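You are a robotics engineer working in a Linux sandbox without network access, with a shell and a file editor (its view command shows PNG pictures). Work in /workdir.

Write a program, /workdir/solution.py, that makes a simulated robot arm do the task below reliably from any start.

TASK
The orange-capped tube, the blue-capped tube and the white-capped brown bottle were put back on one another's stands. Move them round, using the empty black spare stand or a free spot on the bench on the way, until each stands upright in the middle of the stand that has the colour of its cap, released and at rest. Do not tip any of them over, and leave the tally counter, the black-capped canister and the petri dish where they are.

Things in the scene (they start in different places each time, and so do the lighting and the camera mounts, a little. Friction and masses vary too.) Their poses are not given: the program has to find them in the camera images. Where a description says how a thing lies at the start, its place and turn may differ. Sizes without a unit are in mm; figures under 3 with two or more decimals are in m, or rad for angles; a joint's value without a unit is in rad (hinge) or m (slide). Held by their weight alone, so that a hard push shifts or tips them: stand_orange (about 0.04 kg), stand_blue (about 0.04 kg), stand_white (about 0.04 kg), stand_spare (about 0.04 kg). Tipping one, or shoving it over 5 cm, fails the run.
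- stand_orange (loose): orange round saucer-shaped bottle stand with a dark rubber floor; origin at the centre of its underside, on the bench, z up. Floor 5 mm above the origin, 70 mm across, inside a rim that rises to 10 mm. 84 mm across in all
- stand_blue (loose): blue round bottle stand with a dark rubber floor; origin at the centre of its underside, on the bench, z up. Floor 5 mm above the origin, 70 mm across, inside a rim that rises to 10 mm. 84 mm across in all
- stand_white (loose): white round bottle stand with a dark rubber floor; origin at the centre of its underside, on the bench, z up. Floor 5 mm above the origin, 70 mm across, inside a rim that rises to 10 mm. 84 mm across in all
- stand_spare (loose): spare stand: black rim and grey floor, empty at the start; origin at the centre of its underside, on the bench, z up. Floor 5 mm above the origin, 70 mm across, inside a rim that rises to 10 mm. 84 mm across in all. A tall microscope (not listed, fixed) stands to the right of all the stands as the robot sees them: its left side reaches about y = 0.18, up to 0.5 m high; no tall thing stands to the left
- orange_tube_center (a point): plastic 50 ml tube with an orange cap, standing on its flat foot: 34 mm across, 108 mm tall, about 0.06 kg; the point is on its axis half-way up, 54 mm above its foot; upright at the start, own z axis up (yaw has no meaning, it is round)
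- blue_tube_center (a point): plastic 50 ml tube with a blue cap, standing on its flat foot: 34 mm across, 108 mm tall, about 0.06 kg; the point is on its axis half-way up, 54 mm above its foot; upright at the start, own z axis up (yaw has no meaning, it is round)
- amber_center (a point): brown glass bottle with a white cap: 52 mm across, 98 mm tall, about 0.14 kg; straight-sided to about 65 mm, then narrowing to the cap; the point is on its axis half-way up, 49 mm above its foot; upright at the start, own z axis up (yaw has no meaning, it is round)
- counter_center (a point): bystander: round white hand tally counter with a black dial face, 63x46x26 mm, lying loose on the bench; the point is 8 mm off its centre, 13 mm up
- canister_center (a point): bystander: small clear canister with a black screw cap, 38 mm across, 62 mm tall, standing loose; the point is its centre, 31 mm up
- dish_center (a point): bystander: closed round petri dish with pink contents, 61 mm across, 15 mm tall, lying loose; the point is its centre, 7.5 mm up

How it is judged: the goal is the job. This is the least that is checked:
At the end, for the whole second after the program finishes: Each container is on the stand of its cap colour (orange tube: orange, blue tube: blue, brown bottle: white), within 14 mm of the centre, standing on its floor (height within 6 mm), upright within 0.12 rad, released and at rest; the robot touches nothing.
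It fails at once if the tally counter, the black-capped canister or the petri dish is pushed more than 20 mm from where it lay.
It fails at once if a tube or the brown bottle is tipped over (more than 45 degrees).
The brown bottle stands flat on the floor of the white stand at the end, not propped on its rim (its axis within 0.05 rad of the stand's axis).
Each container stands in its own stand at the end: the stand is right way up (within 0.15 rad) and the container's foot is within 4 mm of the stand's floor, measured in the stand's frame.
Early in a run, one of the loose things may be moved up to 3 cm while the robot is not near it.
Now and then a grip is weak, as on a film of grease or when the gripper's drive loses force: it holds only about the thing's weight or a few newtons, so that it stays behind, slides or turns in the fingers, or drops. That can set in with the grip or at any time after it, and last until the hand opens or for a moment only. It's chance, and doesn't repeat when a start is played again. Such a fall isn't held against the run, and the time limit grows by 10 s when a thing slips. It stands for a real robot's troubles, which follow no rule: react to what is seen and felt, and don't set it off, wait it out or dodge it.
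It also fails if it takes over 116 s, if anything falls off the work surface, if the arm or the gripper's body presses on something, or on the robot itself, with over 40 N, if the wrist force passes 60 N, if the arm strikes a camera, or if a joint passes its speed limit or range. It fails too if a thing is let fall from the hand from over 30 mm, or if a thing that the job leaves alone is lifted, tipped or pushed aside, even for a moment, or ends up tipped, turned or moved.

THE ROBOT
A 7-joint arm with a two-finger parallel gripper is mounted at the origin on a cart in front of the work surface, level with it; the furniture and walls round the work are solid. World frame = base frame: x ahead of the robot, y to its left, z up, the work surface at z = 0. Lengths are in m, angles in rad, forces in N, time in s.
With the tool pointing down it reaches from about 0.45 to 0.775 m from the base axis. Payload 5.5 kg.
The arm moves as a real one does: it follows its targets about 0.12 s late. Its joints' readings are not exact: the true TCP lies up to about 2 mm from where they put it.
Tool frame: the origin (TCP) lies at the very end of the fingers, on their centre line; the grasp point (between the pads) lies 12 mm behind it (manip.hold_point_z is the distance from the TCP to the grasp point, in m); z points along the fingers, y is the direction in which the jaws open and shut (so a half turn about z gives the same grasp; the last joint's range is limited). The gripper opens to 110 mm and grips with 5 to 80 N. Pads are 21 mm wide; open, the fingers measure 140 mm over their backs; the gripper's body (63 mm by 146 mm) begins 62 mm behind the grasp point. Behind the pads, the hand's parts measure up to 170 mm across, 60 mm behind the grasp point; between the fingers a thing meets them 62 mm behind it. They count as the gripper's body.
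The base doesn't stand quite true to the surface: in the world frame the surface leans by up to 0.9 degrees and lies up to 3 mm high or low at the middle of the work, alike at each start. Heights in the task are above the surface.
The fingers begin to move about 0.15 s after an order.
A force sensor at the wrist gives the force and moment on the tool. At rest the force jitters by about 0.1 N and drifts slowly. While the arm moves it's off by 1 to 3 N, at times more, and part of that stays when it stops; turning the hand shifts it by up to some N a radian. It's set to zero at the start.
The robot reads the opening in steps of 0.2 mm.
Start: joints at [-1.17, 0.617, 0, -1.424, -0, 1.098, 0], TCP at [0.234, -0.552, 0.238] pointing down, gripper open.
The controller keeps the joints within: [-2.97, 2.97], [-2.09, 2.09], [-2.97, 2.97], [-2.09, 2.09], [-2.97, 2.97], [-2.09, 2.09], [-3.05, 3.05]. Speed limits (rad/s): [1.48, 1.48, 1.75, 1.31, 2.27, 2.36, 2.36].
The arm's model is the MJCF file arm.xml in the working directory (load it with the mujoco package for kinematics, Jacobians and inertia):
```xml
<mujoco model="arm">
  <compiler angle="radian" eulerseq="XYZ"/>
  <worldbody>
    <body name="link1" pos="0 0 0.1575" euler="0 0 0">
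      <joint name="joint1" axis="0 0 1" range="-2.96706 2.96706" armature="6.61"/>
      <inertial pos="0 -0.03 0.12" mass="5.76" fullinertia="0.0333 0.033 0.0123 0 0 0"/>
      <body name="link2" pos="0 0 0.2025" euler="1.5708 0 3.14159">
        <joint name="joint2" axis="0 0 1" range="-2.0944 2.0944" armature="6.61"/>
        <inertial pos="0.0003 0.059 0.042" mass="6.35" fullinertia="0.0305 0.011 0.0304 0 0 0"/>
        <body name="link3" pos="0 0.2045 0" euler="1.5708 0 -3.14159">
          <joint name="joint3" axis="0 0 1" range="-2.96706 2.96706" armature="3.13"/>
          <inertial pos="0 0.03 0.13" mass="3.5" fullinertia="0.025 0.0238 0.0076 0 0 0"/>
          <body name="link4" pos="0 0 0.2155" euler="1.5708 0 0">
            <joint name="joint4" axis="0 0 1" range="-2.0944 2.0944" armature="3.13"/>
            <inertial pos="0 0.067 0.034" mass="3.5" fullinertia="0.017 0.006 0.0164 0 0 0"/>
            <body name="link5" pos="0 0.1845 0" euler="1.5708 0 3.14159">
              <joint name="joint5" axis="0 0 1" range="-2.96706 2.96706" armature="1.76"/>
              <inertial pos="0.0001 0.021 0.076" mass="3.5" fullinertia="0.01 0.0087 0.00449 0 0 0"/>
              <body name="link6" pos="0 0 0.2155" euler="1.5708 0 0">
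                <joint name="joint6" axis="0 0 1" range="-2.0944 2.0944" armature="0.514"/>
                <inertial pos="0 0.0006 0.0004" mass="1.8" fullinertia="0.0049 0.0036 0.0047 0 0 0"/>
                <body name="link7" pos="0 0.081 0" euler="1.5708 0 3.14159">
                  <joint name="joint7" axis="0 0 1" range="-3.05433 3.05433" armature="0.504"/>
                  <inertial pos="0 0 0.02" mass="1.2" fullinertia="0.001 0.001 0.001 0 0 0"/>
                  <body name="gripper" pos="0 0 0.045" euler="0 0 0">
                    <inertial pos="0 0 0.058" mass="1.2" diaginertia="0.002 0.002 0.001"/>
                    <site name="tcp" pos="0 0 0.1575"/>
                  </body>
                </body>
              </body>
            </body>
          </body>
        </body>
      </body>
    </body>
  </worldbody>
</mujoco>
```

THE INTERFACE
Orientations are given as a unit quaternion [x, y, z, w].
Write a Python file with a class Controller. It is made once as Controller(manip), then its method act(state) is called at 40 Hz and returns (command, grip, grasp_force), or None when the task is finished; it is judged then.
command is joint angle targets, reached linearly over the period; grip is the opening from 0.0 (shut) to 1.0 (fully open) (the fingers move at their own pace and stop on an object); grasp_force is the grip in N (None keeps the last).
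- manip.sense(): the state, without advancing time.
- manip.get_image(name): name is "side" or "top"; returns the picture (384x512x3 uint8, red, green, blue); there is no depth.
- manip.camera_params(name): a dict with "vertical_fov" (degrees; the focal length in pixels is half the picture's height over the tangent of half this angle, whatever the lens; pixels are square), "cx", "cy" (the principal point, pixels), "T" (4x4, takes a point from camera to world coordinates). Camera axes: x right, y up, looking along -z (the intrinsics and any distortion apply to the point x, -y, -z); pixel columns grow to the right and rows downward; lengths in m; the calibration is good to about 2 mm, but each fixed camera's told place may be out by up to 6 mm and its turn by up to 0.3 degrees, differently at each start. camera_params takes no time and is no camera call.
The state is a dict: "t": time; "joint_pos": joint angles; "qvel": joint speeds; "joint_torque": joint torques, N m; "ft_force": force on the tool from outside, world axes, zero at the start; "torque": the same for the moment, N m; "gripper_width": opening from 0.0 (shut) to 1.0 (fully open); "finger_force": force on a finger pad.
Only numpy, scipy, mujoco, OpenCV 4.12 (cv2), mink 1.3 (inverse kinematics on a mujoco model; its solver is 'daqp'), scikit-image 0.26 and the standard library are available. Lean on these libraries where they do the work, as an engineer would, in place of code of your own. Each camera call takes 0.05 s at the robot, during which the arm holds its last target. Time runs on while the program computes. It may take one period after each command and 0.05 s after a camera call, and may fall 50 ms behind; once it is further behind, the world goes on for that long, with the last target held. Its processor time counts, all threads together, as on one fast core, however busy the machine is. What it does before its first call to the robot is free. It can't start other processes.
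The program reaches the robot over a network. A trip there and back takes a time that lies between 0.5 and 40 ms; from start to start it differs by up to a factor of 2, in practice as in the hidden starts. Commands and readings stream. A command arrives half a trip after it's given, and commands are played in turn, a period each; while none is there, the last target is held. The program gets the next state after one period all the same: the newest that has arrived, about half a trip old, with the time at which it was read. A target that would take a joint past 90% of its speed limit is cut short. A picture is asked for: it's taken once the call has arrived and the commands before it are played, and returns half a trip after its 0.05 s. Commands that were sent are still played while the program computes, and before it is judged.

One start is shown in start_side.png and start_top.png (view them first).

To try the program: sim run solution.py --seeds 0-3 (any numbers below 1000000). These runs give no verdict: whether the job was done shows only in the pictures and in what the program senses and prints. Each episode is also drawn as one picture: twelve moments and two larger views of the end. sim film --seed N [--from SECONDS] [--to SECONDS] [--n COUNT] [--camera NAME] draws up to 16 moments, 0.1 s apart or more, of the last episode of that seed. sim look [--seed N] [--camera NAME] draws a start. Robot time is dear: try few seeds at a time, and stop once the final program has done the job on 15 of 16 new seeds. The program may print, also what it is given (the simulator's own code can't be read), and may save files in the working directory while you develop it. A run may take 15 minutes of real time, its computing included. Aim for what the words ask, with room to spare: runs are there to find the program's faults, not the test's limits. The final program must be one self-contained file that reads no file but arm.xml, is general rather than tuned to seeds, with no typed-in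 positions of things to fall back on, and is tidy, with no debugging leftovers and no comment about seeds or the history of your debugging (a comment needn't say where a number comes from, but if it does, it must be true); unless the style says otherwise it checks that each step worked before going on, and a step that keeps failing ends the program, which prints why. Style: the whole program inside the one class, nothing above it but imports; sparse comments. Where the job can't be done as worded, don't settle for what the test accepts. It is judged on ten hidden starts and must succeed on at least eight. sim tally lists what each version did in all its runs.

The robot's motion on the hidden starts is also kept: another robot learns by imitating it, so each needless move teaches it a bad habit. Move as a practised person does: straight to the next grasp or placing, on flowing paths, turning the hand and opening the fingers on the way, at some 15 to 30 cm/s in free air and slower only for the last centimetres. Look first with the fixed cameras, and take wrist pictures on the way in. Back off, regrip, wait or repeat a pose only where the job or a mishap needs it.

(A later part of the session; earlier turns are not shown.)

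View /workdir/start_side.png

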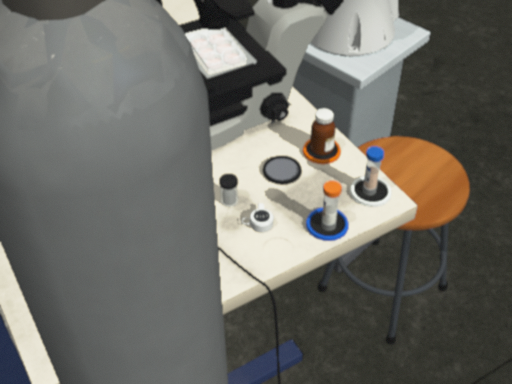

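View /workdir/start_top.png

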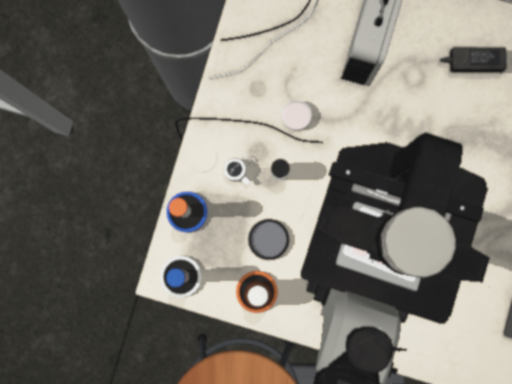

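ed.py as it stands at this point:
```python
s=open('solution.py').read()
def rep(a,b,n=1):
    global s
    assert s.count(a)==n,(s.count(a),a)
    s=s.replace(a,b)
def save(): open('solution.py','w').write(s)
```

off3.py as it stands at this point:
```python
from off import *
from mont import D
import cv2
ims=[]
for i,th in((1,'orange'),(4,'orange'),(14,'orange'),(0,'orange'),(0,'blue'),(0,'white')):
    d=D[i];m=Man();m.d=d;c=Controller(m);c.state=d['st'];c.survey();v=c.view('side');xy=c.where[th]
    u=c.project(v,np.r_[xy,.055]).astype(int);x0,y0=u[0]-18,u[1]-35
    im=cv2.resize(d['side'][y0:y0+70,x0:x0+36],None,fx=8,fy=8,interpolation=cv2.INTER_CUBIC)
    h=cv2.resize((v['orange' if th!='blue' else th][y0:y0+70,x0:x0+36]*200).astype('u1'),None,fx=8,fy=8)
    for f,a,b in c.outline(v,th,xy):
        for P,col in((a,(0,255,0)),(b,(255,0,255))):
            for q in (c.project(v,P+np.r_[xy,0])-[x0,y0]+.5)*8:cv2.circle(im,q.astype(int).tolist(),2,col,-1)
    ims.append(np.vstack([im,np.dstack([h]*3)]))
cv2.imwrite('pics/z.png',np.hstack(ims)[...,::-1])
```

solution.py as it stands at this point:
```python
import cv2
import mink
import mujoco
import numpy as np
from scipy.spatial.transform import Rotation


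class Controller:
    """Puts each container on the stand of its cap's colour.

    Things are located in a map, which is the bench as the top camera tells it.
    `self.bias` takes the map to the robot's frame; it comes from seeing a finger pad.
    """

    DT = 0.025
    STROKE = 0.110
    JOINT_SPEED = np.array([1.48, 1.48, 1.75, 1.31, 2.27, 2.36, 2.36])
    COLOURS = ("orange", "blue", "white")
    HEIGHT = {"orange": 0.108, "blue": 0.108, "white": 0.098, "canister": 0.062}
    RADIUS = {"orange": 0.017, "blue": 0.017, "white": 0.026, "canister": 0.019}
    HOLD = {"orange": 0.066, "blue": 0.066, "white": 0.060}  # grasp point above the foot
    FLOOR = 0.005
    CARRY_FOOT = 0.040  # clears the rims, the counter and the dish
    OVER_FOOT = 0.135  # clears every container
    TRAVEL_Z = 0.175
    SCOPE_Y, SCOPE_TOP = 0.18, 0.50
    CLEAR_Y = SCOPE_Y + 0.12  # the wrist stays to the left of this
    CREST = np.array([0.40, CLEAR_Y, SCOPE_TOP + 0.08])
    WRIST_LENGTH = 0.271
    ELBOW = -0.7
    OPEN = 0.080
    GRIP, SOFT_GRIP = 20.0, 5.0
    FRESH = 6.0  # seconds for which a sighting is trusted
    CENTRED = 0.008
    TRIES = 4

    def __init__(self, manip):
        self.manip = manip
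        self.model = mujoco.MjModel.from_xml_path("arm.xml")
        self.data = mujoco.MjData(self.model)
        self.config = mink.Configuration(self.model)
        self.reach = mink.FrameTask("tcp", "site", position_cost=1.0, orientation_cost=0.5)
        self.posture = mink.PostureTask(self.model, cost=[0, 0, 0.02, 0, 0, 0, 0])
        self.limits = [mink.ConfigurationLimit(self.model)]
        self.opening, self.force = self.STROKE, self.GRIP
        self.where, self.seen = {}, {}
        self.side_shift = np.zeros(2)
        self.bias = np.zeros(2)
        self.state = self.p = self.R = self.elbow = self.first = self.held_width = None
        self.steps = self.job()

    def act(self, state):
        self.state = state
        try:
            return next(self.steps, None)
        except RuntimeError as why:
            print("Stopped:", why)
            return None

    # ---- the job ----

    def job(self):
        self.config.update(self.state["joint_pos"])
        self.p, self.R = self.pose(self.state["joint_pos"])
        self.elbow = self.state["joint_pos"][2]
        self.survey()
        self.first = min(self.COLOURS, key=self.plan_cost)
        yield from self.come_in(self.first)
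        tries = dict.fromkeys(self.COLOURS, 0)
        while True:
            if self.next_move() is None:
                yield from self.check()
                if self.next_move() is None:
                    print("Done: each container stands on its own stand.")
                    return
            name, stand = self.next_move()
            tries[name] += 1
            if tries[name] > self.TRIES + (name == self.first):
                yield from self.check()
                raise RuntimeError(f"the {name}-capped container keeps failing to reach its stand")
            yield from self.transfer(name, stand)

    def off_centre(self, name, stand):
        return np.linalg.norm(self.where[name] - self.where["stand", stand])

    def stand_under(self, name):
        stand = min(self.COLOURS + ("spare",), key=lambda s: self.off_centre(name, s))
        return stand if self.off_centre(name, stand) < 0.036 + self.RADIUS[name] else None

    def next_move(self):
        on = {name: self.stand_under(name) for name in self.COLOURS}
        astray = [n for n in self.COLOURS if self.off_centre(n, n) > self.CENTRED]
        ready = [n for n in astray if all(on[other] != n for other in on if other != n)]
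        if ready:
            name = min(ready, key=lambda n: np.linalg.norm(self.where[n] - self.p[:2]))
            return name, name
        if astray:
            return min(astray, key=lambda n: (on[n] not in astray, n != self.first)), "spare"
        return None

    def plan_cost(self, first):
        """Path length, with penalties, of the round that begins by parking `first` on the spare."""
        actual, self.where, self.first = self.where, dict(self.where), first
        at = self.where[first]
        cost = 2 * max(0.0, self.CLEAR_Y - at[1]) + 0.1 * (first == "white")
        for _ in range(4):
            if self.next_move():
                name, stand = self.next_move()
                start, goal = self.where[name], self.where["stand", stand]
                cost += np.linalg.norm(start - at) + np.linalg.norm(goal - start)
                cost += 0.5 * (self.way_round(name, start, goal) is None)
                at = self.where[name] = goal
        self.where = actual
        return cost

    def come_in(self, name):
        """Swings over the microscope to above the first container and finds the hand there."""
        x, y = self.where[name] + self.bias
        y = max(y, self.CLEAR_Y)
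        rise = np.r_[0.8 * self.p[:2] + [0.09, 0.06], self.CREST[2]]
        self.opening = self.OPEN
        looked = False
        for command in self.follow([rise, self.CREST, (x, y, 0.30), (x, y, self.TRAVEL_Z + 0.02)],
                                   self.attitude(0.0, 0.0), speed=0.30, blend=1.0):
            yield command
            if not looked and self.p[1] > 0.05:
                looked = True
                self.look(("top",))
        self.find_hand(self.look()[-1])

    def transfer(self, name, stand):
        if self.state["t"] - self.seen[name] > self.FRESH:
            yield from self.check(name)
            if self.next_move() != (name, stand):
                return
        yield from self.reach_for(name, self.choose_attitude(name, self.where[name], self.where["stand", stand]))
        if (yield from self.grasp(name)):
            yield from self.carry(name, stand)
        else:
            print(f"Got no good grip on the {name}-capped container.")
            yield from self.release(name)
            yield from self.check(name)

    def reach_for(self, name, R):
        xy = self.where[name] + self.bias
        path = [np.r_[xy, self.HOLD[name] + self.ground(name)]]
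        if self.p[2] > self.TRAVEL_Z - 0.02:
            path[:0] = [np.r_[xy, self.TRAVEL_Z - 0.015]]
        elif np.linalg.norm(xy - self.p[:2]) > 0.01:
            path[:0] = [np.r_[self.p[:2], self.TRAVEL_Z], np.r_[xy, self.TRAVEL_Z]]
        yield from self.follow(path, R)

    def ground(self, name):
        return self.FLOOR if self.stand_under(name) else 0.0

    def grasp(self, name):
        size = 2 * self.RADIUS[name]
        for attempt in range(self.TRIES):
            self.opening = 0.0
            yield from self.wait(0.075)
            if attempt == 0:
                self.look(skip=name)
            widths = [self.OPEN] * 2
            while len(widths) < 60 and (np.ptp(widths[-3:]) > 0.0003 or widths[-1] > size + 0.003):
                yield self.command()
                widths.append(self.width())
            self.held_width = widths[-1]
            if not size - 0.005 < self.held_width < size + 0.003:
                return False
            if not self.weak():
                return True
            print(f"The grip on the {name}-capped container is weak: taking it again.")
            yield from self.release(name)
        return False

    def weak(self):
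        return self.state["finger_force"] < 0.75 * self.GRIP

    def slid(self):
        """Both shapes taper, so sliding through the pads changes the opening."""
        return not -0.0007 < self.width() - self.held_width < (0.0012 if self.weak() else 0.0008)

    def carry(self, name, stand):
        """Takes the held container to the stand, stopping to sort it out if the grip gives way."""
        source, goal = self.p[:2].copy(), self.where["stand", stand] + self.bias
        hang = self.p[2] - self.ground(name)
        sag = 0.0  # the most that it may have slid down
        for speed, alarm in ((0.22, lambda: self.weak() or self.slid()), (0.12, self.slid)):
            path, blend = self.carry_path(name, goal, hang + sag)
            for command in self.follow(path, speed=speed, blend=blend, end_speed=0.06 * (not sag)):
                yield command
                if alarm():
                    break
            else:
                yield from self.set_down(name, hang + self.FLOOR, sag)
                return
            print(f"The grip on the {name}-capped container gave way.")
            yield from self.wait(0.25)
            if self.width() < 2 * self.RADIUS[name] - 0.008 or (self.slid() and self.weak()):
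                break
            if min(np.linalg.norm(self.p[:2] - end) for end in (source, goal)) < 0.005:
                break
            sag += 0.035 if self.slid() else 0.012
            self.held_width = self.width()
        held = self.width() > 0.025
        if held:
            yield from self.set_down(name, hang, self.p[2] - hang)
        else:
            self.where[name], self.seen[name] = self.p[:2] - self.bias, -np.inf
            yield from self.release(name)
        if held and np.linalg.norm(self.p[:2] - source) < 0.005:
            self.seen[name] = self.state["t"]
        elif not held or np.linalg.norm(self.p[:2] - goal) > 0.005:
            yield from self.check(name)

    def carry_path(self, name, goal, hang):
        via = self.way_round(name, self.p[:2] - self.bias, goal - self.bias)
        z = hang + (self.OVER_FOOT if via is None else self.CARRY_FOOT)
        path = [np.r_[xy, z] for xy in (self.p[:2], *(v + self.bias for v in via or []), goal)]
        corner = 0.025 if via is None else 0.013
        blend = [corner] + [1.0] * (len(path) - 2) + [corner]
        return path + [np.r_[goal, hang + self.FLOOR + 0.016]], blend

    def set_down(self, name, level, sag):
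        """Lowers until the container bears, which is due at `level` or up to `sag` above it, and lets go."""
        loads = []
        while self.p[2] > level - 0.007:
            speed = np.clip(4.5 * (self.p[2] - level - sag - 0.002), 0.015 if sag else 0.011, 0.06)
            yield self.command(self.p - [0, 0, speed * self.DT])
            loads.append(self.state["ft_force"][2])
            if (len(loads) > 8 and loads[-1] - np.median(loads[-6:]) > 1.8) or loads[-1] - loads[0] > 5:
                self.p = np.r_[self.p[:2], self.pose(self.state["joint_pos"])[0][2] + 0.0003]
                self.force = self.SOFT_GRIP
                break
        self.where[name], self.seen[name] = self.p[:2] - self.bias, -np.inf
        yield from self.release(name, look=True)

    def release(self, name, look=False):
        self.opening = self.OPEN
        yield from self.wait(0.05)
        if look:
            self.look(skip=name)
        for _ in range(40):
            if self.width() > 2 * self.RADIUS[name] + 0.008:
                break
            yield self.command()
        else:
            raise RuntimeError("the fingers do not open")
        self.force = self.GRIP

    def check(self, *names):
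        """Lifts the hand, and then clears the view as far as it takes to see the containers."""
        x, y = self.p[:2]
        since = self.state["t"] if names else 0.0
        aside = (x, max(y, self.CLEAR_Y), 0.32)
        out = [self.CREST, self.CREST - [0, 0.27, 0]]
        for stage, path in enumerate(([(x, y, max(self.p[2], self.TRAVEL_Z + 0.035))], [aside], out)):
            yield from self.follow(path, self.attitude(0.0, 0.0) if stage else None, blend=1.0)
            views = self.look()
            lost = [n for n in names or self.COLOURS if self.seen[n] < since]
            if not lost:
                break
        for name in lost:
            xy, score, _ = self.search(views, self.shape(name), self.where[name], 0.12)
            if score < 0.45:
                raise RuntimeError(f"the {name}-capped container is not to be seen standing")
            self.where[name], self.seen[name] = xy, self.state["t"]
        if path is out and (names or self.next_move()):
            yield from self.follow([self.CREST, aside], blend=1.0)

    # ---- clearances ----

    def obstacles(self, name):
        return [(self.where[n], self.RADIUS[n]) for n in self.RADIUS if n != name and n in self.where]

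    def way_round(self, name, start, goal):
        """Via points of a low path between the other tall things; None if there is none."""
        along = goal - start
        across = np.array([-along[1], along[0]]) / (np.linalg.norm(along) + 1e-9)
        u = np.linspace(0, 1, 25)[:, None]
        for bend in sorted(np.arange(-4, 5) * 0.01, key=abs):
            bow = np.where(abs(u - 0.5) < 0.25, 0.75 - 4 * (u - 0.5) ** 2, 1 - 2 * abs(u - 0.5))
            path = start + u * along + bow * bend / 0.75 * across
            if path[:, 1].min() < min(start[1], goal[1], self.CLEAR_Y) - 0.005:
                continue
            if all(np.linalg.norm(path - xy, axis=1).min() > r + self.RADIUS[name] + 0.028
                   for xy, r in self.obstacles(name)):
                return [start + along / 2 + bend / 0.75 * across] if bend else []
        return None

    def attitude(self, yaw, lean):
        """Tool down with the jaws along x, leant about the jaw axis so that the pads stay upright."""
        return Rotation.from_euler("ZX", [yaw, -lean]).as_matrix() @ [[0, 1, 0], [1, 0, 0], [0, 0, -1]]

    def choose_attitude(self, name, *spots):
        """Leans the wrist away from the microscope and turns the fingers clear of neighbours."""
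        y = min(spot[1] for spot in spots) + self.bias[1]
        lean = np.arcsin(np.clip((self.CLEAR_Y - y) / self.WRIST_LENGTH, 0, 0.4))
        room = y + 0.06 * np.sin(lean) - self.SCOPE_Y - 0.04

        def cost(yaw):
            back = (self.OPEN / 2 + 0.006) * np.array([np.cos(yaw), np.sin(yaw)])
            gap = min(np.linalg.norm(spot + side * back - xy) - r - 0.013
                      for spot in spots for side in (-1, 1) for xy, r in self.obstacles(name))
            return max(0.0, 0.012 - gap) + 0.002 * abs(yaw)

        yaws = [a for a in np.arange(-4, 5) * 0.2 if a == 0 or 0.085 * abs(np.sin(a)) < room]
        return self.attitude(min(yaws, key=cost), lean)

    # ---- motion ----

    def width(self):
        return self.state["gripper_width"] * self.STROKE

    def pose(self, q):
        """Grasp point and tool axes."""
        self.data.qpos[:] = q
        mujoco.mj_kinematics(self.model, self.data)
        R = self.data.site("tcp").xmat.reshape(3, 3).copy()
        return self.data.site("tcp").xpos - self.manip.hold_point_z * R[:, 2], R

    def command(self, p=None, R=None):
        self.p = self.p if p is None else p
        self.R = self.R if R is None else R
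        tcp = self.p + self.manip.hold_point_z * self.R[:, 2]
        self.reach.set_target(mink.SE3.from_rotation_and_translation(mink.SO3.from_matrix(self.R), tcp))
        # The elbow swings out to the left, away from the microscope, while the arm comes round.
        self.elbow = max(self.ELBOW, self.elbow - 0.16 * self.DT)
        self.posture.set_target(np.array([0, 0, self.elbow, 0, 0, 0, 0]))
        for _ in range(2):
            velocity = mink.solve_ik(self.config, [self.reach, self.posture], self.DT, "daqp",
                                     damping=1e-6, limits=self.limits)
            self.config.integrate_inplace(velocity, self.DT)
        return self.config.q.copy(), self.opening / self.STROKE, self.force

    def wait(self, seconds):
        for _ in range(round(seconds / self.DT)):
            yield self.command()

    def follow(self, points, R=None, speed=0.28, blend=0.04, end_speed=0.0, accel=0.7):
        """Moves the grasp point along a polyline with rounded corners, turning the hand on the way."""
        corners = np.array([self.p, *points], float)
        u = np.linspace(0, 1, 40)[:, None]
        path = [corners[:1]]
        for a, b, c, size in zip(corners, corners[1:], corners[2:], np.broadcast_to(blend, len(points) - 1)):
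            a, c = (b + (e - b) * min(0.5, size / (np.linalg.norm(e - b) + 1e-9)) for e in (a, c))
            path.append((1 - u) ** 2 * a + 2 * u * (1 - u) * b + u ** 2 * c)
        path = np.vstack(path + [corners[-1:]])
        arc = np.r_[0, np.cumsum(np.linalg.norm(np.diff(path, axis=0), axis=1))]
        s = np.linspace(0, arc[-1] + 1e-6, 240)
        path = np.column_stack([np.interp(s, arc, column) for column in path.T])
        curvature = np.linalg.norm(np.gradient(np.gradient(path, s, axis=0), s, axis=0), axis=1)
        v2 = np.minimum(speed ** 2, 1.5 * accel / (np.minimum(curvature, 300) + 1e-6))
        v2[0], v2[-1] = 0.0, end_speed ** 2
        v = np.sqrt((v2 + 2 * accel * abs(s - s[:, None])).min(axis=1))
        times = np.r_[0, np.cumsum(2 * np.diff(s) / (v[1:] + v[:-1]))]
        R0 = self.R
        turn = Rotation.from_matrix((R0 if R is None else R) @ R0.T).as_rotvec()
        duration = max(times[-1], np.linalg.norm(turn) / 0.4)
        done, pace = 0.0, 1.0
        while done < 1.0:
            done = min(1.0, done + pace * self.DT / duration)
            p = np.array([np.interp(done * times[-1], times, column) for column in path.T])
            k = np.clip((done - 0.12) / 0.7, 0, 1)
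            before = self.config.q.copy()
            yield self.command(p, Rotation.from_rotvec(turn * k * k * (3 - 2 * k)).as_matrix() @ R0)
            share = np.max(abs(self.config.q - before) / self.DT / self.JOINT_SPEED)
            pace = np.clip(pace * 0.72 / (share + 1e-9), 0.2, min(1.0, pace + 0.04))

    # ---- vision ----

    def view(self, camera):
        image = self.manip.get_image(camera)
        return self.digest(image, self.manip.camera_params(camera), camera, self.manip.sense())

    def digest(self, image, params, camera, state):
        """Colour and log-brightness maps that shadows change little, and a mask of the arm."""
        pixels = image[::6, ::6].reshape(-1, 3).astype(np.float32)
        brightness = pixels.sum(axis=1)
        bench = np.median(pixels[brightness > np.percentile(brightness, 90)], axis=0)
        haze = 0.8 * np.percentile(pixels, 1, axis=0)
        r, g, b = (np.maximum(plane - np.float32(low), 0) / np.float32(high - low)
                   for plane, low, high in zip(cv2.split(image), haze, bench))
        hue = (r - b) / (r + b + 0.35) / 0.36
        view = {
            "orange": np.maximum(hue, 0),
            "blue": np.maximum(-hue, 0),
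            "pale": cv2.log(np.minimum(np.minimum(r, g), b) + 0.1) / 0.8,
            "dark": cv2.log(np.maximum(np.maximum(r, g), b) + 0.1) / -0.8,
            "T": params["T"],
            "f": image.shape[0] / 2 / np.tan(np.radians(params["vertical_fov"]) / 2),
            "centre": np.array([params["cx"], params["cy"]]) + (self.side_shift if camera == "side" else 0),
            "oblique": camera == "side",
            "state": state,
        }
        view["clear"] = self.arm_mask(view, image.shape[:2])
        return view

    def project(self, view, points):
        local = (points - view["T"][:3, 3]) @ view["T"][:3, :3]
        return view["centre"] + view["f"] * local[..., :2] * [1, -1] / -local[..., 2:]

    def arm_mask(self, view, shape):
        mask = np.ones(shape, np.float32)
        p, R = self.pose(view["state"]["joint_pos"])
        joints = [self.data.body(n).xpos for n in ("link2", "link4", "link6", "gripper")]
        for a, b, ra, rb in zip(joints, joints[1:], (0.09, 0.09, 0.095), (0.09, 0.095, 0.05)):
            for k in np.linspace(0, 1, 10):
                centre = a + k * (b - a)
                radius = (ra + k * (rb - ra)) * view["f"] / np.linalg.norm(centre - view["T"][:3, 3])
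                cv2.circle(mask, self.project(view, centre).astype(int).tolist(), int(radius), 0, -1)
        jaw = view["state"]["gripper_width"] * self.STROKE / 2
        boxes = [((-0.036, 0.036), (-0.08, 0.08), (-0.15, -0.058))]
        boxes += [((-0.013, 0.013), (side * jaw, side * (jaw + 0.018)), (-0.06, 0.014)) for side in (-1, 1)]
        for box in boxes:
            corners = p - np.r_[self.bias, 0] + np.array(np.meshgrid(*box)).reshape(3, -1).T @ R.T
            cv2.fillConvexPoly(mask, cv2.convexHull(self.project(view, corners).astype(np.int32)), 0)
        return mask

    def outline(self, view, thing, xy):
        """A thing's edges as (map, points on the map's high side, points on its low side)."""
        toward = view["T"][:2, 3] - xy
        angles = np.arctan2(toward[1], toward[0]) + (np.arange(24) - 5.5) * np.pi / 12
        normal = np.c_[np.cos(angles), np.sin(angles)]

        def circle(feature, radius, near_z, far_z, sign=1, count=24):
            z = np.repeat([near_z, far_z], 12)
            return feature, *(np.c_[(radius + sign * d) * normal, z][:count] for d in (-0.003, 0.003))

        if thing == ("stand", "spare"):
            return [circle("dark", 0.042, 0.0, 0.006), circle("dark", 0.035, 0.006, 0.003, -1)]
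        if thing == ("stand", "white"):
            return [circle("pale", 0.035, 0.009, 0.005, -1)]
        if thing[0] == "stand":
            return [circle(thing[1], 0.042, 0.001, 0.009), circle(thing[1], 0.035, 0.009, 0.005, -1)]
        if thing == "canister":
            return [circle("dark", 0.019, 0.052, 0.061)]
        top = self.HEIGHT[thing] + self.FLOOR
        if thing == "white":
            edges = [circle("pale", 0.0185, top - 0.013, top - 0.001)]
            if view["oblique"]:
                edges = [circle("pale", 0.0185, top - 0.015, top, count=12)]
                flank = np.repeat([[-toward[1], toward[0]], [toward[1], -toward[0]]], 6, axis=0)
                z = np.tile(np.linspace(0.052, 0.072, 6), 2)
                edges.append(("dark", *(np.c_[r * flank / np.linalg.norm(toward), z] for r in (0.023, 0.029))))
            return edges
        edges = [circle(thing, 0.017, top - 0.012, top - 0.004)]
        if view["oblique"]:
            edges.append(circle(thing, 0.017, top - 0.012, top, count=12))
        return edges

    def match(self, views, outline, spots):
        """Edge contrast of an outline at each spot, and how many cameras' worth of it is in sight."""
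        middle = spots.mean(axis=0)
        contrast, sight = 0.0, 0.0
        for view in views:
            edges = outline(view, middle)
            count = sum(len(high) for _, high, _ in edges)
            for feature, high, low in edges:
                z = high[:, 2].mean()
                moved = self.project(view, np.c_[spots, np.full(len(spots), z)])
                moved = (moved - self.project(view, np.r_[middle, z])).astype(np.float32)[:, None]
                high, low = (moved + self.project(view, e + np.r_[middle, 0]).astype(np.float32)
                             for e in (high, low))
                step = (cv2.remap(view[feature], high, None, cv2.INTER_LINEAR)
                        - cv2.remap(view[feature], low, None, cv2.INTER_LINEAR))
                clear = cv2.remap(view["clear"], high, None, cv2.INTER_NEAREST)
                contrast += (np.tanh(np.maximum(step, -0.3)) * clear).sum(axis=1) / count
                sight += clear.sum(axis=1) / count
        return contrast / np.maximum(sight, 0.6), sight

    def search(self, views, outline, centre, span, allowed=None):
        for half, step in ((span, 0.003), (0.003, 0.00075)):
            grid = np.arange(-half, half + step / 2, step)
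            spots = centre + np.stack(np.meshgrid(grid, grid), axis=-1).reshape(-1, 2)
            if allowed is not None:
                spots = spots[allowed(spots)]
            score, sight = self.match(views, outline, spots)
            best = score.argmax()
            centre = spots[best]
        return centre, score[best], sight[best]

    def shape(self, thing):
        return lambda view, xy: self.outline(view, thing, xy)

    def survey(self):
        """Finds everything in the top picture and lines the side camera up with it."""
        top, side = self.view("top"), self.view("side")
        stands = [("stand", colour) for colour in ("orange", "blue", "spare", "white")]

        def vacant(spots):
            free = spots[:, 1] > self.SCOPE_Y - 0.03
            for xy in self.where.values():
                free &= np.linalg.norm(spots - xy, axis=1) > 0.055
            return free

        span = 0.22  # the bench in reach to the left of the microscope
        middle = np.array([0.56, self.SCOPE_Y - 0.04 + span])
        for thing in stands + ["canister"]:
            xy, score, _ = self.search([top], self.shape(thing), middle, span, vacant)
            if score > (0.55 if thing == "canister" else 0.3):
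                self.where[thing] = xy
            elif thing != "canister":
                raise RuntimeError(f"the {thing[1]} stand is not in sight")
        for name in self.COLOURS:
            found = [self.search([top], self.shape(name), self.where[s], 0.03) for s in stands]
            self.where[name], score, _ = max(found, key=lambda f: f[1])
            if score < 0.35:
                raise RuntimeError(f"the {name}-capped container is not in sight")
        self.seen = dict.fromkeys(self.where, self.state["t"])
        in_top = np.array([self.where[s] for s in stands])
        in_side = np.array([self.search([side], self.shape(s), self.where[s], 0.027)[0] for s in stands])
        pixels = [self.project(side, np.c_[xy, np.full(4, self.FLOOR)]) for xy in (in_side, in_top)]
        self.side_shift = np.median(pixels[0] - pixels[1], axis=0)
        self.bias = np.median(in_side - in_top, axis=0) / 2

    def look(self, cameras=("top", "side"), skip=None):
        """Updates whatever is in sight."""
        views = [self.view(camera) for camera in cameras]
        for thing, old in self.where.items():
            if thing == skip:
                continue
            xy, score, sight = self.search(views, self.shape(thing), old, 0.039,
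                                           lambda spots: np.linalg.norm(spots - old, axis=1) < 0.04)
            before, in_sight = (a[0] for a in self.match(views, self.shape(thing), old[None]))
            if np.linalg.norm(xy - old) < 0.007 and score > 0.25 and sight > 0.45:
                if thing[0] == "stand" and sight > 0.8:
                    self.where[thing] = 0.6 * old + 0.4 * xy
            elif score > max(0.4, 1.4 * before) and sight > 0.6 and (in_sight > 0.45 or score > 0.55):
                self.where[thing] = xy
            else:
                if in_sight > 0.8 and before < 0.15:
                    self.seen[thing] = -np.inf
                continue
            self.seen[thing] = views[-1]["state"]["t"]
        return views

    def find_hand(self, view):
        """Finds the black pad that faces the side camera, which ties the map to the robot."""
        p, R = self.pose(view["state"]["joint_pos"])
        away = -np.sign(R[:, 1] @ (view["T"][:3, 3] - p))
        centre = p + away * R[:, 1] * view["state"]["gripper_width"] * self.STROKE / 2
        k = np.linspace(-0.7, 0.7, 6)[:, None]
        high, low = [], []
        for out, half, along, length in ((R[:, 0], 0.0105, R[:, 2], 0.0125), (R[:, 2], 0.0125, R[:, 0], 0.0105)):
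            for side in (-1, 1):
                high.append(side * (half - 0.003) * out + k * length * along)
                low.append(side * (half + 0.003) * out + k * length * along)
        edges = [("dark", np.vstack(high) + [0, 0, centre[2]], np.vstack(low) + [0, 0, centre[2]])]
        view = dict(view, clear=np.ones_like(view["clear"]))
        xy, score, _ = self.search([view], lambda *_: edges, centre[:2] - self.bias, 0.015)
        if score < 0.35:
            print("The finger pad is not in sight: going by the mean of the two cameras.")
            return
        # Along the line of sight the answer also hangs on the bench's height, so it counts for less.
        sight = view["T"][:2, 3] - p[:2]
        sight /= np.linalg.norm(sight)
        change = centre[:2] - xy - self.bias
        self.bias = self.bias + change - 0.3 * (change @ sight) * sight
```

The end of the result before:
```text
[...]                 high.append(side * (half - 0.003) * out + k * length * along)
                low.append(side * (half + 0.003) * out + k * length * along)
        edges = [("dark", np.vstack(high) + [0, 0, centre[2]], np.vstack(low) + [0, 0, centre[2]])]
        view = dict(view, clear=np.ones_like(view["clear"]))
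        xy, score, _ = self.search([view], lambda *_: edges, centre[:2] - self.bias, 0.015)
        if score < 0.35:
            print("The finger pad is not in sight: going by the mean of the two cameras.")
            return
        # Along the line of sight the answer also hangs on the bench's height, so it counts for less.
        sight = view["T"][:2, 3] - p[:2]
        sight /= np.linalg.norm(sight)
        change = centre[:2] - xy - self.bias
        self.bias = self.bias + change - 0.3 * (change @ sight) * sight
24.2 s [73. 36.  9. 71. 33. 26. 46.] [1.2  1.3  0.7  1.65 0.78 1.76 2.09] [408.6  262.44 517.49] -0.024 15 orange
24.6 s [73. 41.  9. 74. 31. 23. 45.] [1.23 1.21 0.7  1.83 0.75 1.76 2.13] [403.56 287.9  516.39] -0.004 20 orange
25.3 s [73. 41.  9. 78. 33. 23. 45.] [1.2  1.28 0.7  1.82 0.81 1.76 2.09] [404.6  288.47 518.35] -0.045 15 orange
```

```bash
cd /workdir; python - <<'E'
import ed
from ed import rep,save
rep('''            yield from self.set_down(name, hang, self.p[2] - hang)
''','''            yield from self.set_down(name, hang, self.p[2] - hang if self.slid() else sag + 0.017)
''')
rep('''        yield from self.reach_for(name, self.choose_attitude(name, self.where[name], self.where["stand", stand]))
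''','''        R = self.choose_attitude(name, self.where[name], self.where["stand", stand])
        yield from self.reach_for(name, R)
''')
rep('''        for out, half, along, length in ((R[:, 0], 0.0105, R[:, 2], 0.0125), (R[:, 2], 0.0125, R[:, 0], 0.0105)):
''','''        axes = [(R[:, 0], 0.0105), (R[:, 2], 0.0125)]
        for (out, half), (along, length) in (axes, axes[::-1]):
''')
rep('''    def check(self, *names):
        """Lifts the hand, and then clears the view as far as it takes to see the containers."""''','''    def check(self, *names):
        """Lifts the hand away as far as it takes to see the named containers, or else all of them."""''')
save()
E
cat > ends.py <<'E'
import sys,cv2,glob,numpy as np,os
ims=[]
for s in range(int(sys.argv[1]),int(sys.argv[2])+1):
    im=cv2.imread(max(glob.glob('pics/film_*_%d.png'%s),key=os.path.getmtime))[-450:]
    im=cv2.resize(im[110:345,820:1120],None,fx=1.55,fy=1.55,interpolation=cv2.INTER_CUBIC);cv2.putText(im,str(s),(5,25),0,.8,(0,255,0),2);ims.append(im)
cv2.imwrite('pics/z.png',np.vstack([np.hstack(ims[i:i+4]) for i in range(0,len(ims),4)]))
E
sim run solution.py --seeds 100-107 | grep -v drawn; python ends.py 100 107
```

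View /workdir/pics/z.png

```text
seed 100: ran (26.21 s, 0.18 s of it while the program computed)
  peaks (forces smoothed over 0.04 s; joint_speed as a share of its limit): {'wrist_N': 23.87, 'joint_speed': 0.72}
  printed:
    Done: each container stands on its own stand.
seed 101: ran (26.72 s, 0.19 s of it while the program computed)
  peaks (forces smoothed over 0.04 s; joint_speed as a share of its limit): {'wrist_N': 11.44, 'joint_speed': 0.73}
  printed:
    Done: each container stands on its own stand.
seed 102: ran (27.59 s, 0.19 s of it while the program computed)
  peaks (forces smoothed over 0.04 s; joint_speed as a share of its limit): {'wrist_N': 17.13, 'joint_speed': 0.73}
  printed:
    Done: each container stands on its own stand.
seed 103: ran (26.16 s, 0.18 s of it while the program computed)
  peaks (forces smoothed over 0.04 s; joint_speed as a share of its limit): {'wrist_N': 13.76, 'joint_speed': 0.72}
  printed:
    Done: each container stands on its own stand.
seed 104: ran (27.84 s, 0.18 s of it while the program computed)
  peaks (forces smoothed over 0.04 s; joint_speed as a share of its limit): {'wrist_N': 21.26, 'joint_speed': 0.73}
  printed:
    The grip on the white-capped container gave way.
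    Done: each container stands on its own stand.
seed 105: ran (26.45 s, 0.17 s of it while the program computed)
  peaks (forces smoothed over 0.04 s; joint_speed as a share of its limit): {'wrist_N': 16.74, 'joint_speed': 0.72}
  printed:
    Done: each container stands on its own stand.
seed 106: ran (25.61 s, 0.18 s of it while the program computed)
  peaks (forces smoothed over 0.04 s; joint_speed as a share of its limit): {'wrist_N': 19.19, 'joint_speed': 0.72}
  printed:
    Done: each container stands on its own stand.
seed 107: ran (26.66 s, 0.18 s of it while the program computed)
  peaks (forces smoothed over 0.04 s; joint_speed as a share of its limit): {'wrist_N': 13.2, 'joint_speed': 0.73}
  printed:
    Done: each container stands on its own stand.
8 run
```

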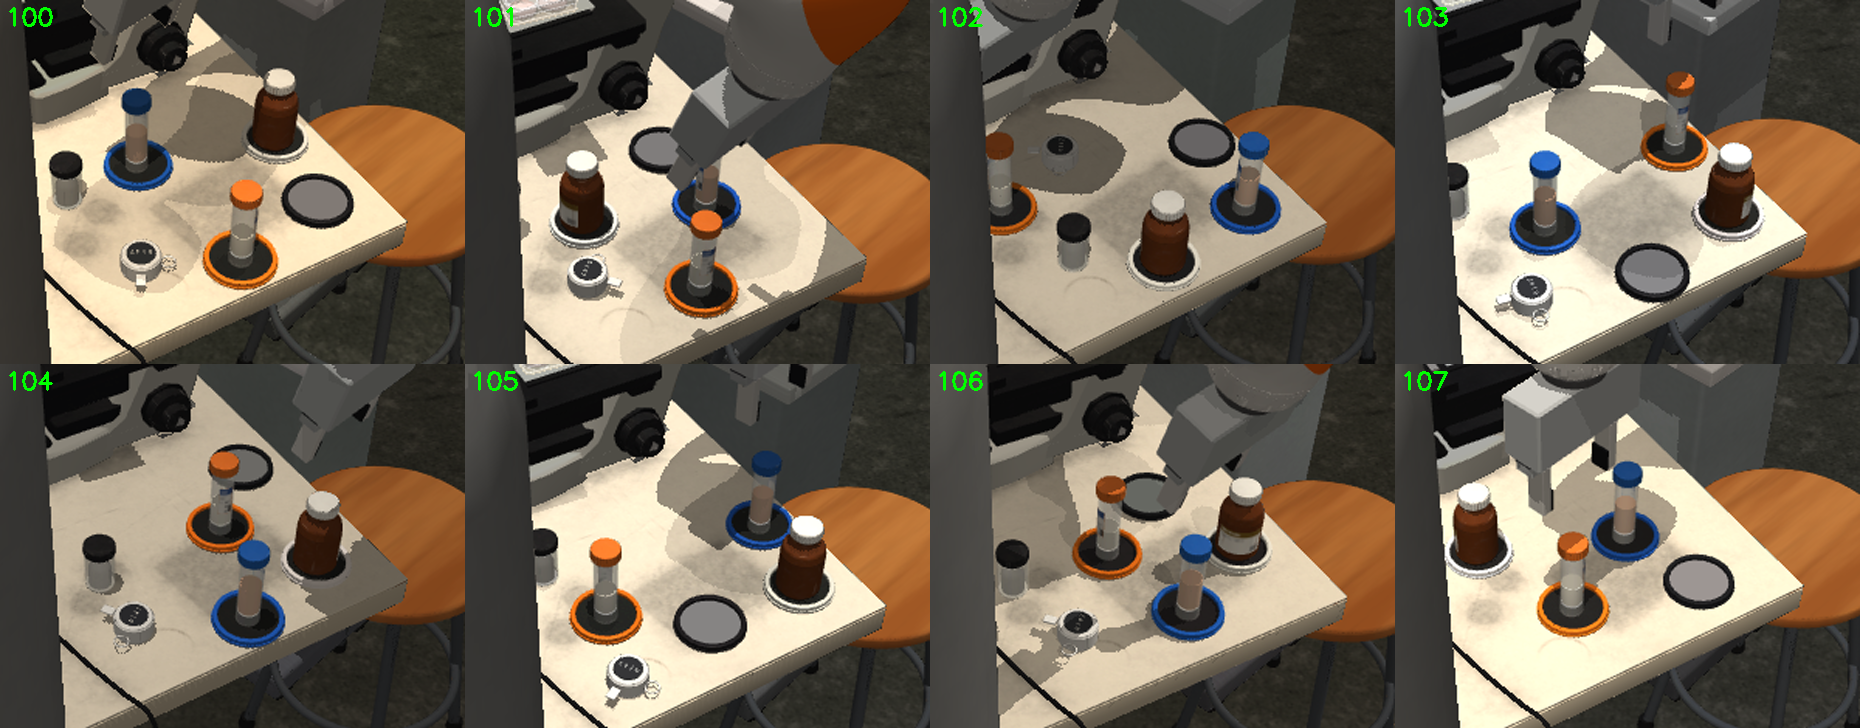

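```bash
cd /workdir; sim run solution.py --seeds 108-115 | grep -v drawn; python ends.py 108 115
```

View /workdir/pics/z.png

```text
seed 108: ran (25.61 s, 0.18 s of it while the program computed)
  peaks (forces smoothed over 0.04 s; joint_speed as a share of its limit): {'wrist_N': 14.5, 'joint_speed': 0.72}
  printed:
    Done: each container stands on its own stand.
seed 109: ran (26.66 s, 0.18 s of it while the program computed)
  peaks (forces smoothed over 0.04 s; joint_speed as a share of its limit): {'wrist_N': 17.72, 'joint_speed': 0.72}
  printed:
    Done: each container stands on its own stand.
seed 110: ran (29.01 s, 0.18 s of it while the program computed)
  peaks (forces smoothed over 0.04 s; joint_speed as a share of its limit): {'wrist_N': 24.93, 'joint_speed': 0.72}
  printed:
    The grip on the blue-capped container gave way.
    The grip on the orange-capped container gave way.
    Done: each container stands on its own stand.
seed 111: ran (26.48 s, 0.17 s of it while the program computed)
  peaks (forces smoothed over 0.04 s; joint_speed as a share of its limit): {'wrist_N': 13.33, 'joint_speed': 0.72}
  printed:
    Done: each container stands on its own stand.
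seed 112: ran (25.5 s, 0.17 s of it while the program computed)
  peaks (forces smoothed over 0.04 s; joint_speed as a share of its limit): {'wrist_N': 20.59, 'joint_speed': 0.73}
  printed:
    Done: each container stands on its own stand.
seed 113: ran (25.9 s, 0.17 s of it while the program computed)
  peaks (forces smoothed over 0.04 s; joint_speed as a share of its limit): {'wrist_N': 15.79, 'joint_speed': 0.72}
  printed:
    Done: each container stands on its own stand.
seed 114: ran (25.96 s, 0.18 s of it while the program computed)
  peaks (forces smoothed over 0.04 s; joint_speed as a share of its limit): {'wrist_N': 15.52, 'joint_speed': 0.72}
  printed:
    Done: each container stands on its own stand.
seed 115: ran (25.39 s, 0.21 s of it while the program computed)
  peaks (forces smoothed over 0.04 s; joint_speed as a share of its limit): {'wrist_N': 18.12, 'joint_speed': 0.72}
  printed:
    Done: each container stands on its own stand.
8 run
```

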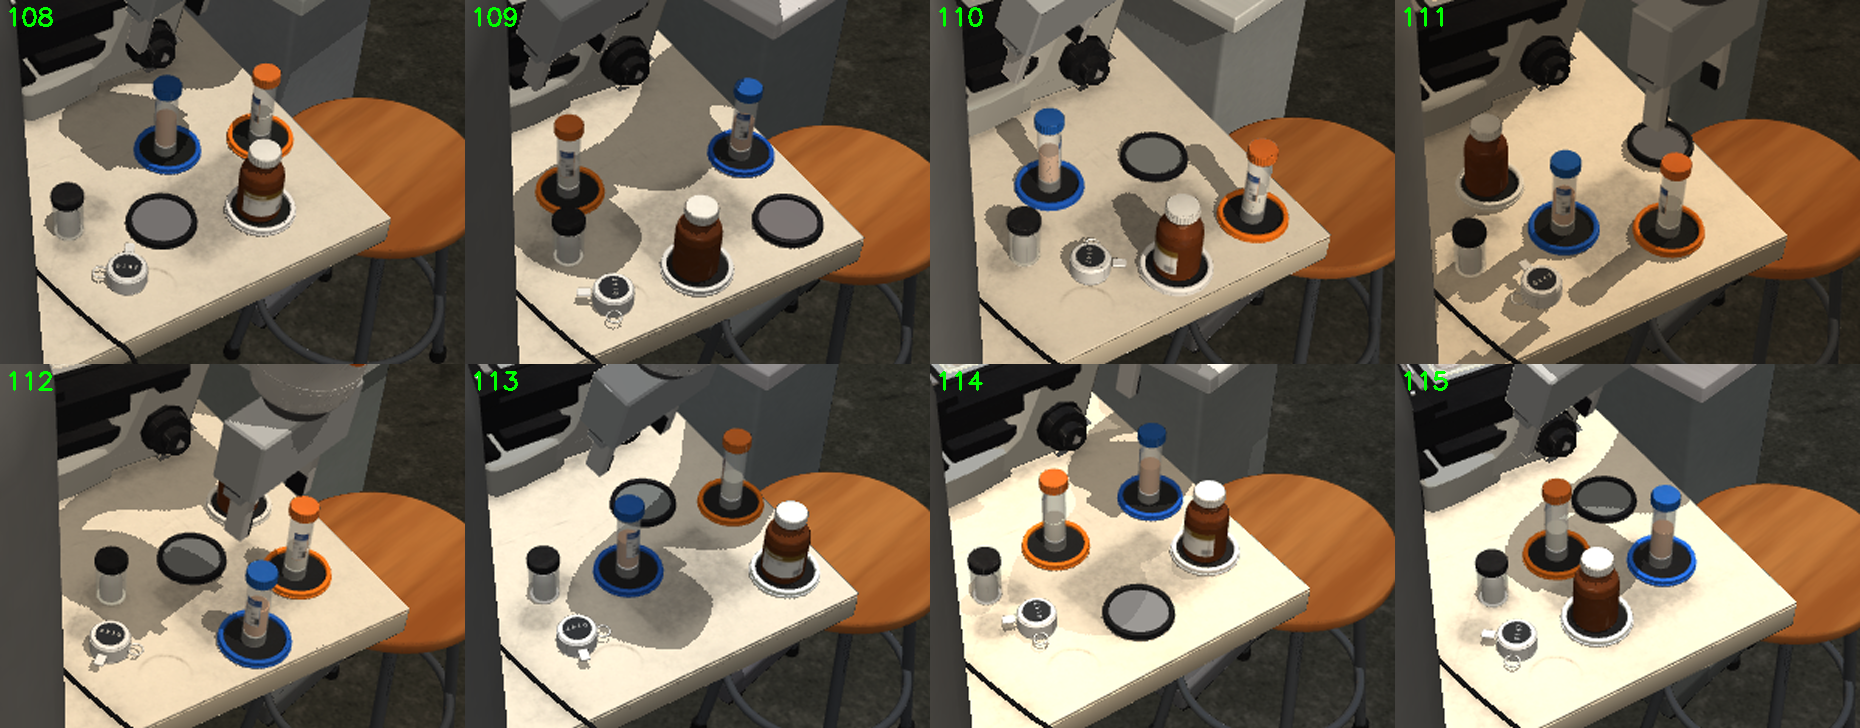

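```bash
cd /workdir; a=$(sim film --seed 112 --from 21 --to 23.5 --n 2 | awk '{print $2}'); b=$(sim film --seed 101 --from 22 --to 24.5 --n 2 | awk '{print $2}'); python -c "
import cv2,numpy as np
cv2.imwrite('pics/z.png',cv2.resize(np.vstack([cv2.imread('$a'),cv2.imread('$b')]),None,fx=1.5,fy=1.5,interpolation=cv2.INTER_CUBIC))"; sim tally; rm -rf logs old data dev.py probe*.py __pycache__; mkdir -p dev_tools; for f in *.py; do [ $f != solution.py ] && mv $f dev_tools; done; ls
```

View /workdir/pics/z.png

```text
version 1, cap.py: 2 runs, on seeds 0-1; peak wrist force 0 N, highest fall 0 mm, largest shift of a thing to be left alone 0 mm
version 2, cap.py: 13 runs, on seeds 2-14; peak wrist force 0 N, highest fall 0 mm, largest shift of a thing to be left alone 0 mm
version 3, probe.py: 1 runs, on seeds 0; peak wrist force 4 N, highest fall 0 mm, largest shift of a thing to be left alone 0 mm
version 4, probe.py: 1 runs, on seeds 0; peak wrist force 42 N, highest fall 0 mm, largest shift of a thing to be left alone 0 mm
version 5, dev.py: 3 runs, on seeds 0-2; peak wrist force 18 N, highest fall 0 mm, largest shift of a thing to be left alone 0 mm
version 6, dev.py: 6 runs, on seeds 3-8; peak wrist force 20 N, highest fall 0 mm, largest shift of a thing to be left alone 0 mm
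version 7, dev.py: 2 runs, on seeds 9-10; peak wrist force 32 N, highest fall 0 mm, largest shift of a thing to be left alone 0 mm
version 8, dev.py: 3 runs, on seeds 9-11; peak wrist force 30 N, highest fall 14 mm, largest shift of a thing to be left alone 0 mm
version 9, solution.py as it stands: 16 runs, on seeds 100-115; peak wrist force 25 N, highest fall 0 mm, largest shift of a thing to be left alone 0 mm
arm.xml
dev_tools
pics
solution.py
start_side.png
start_top.png
```

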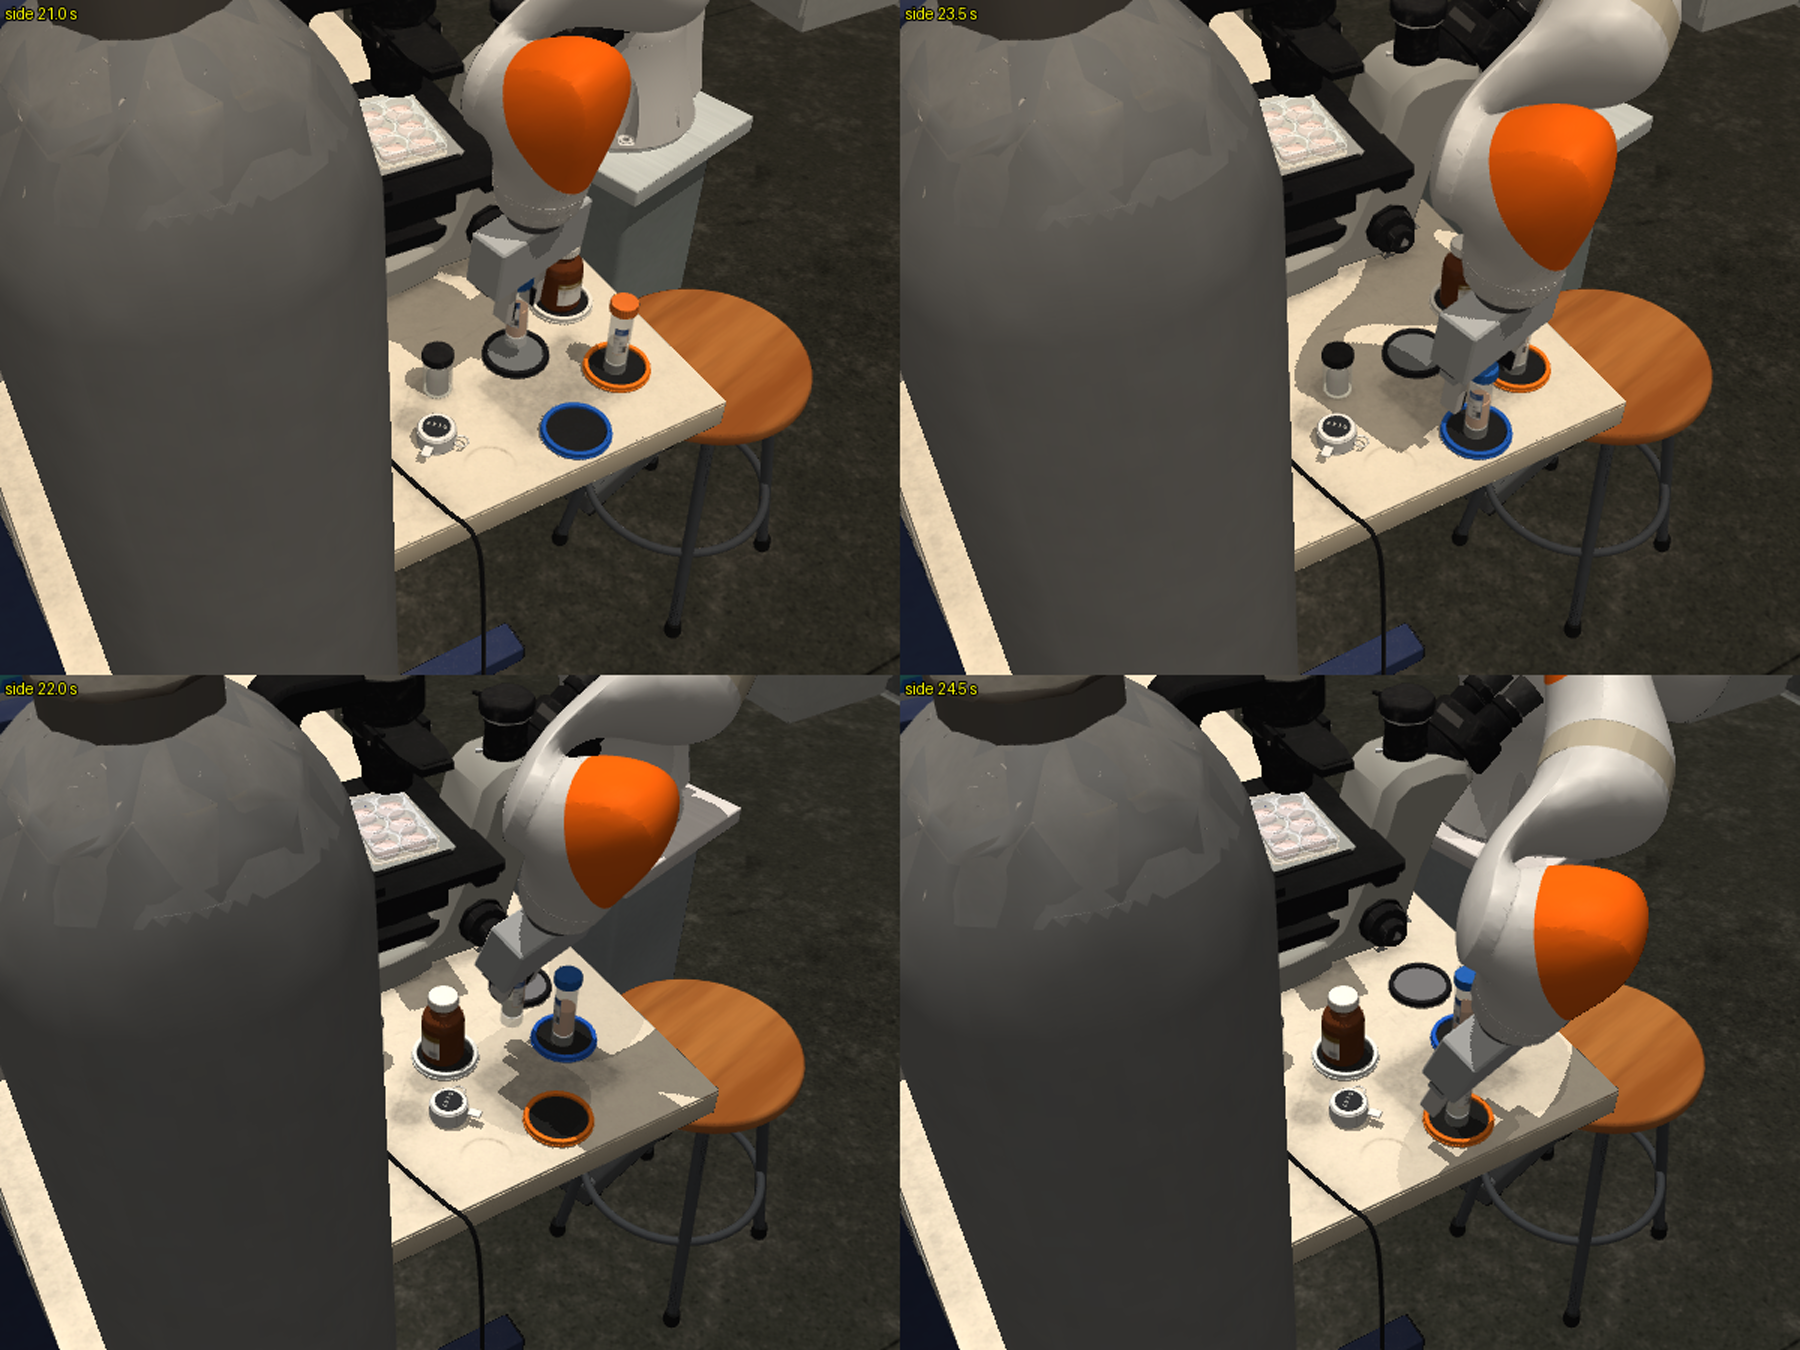

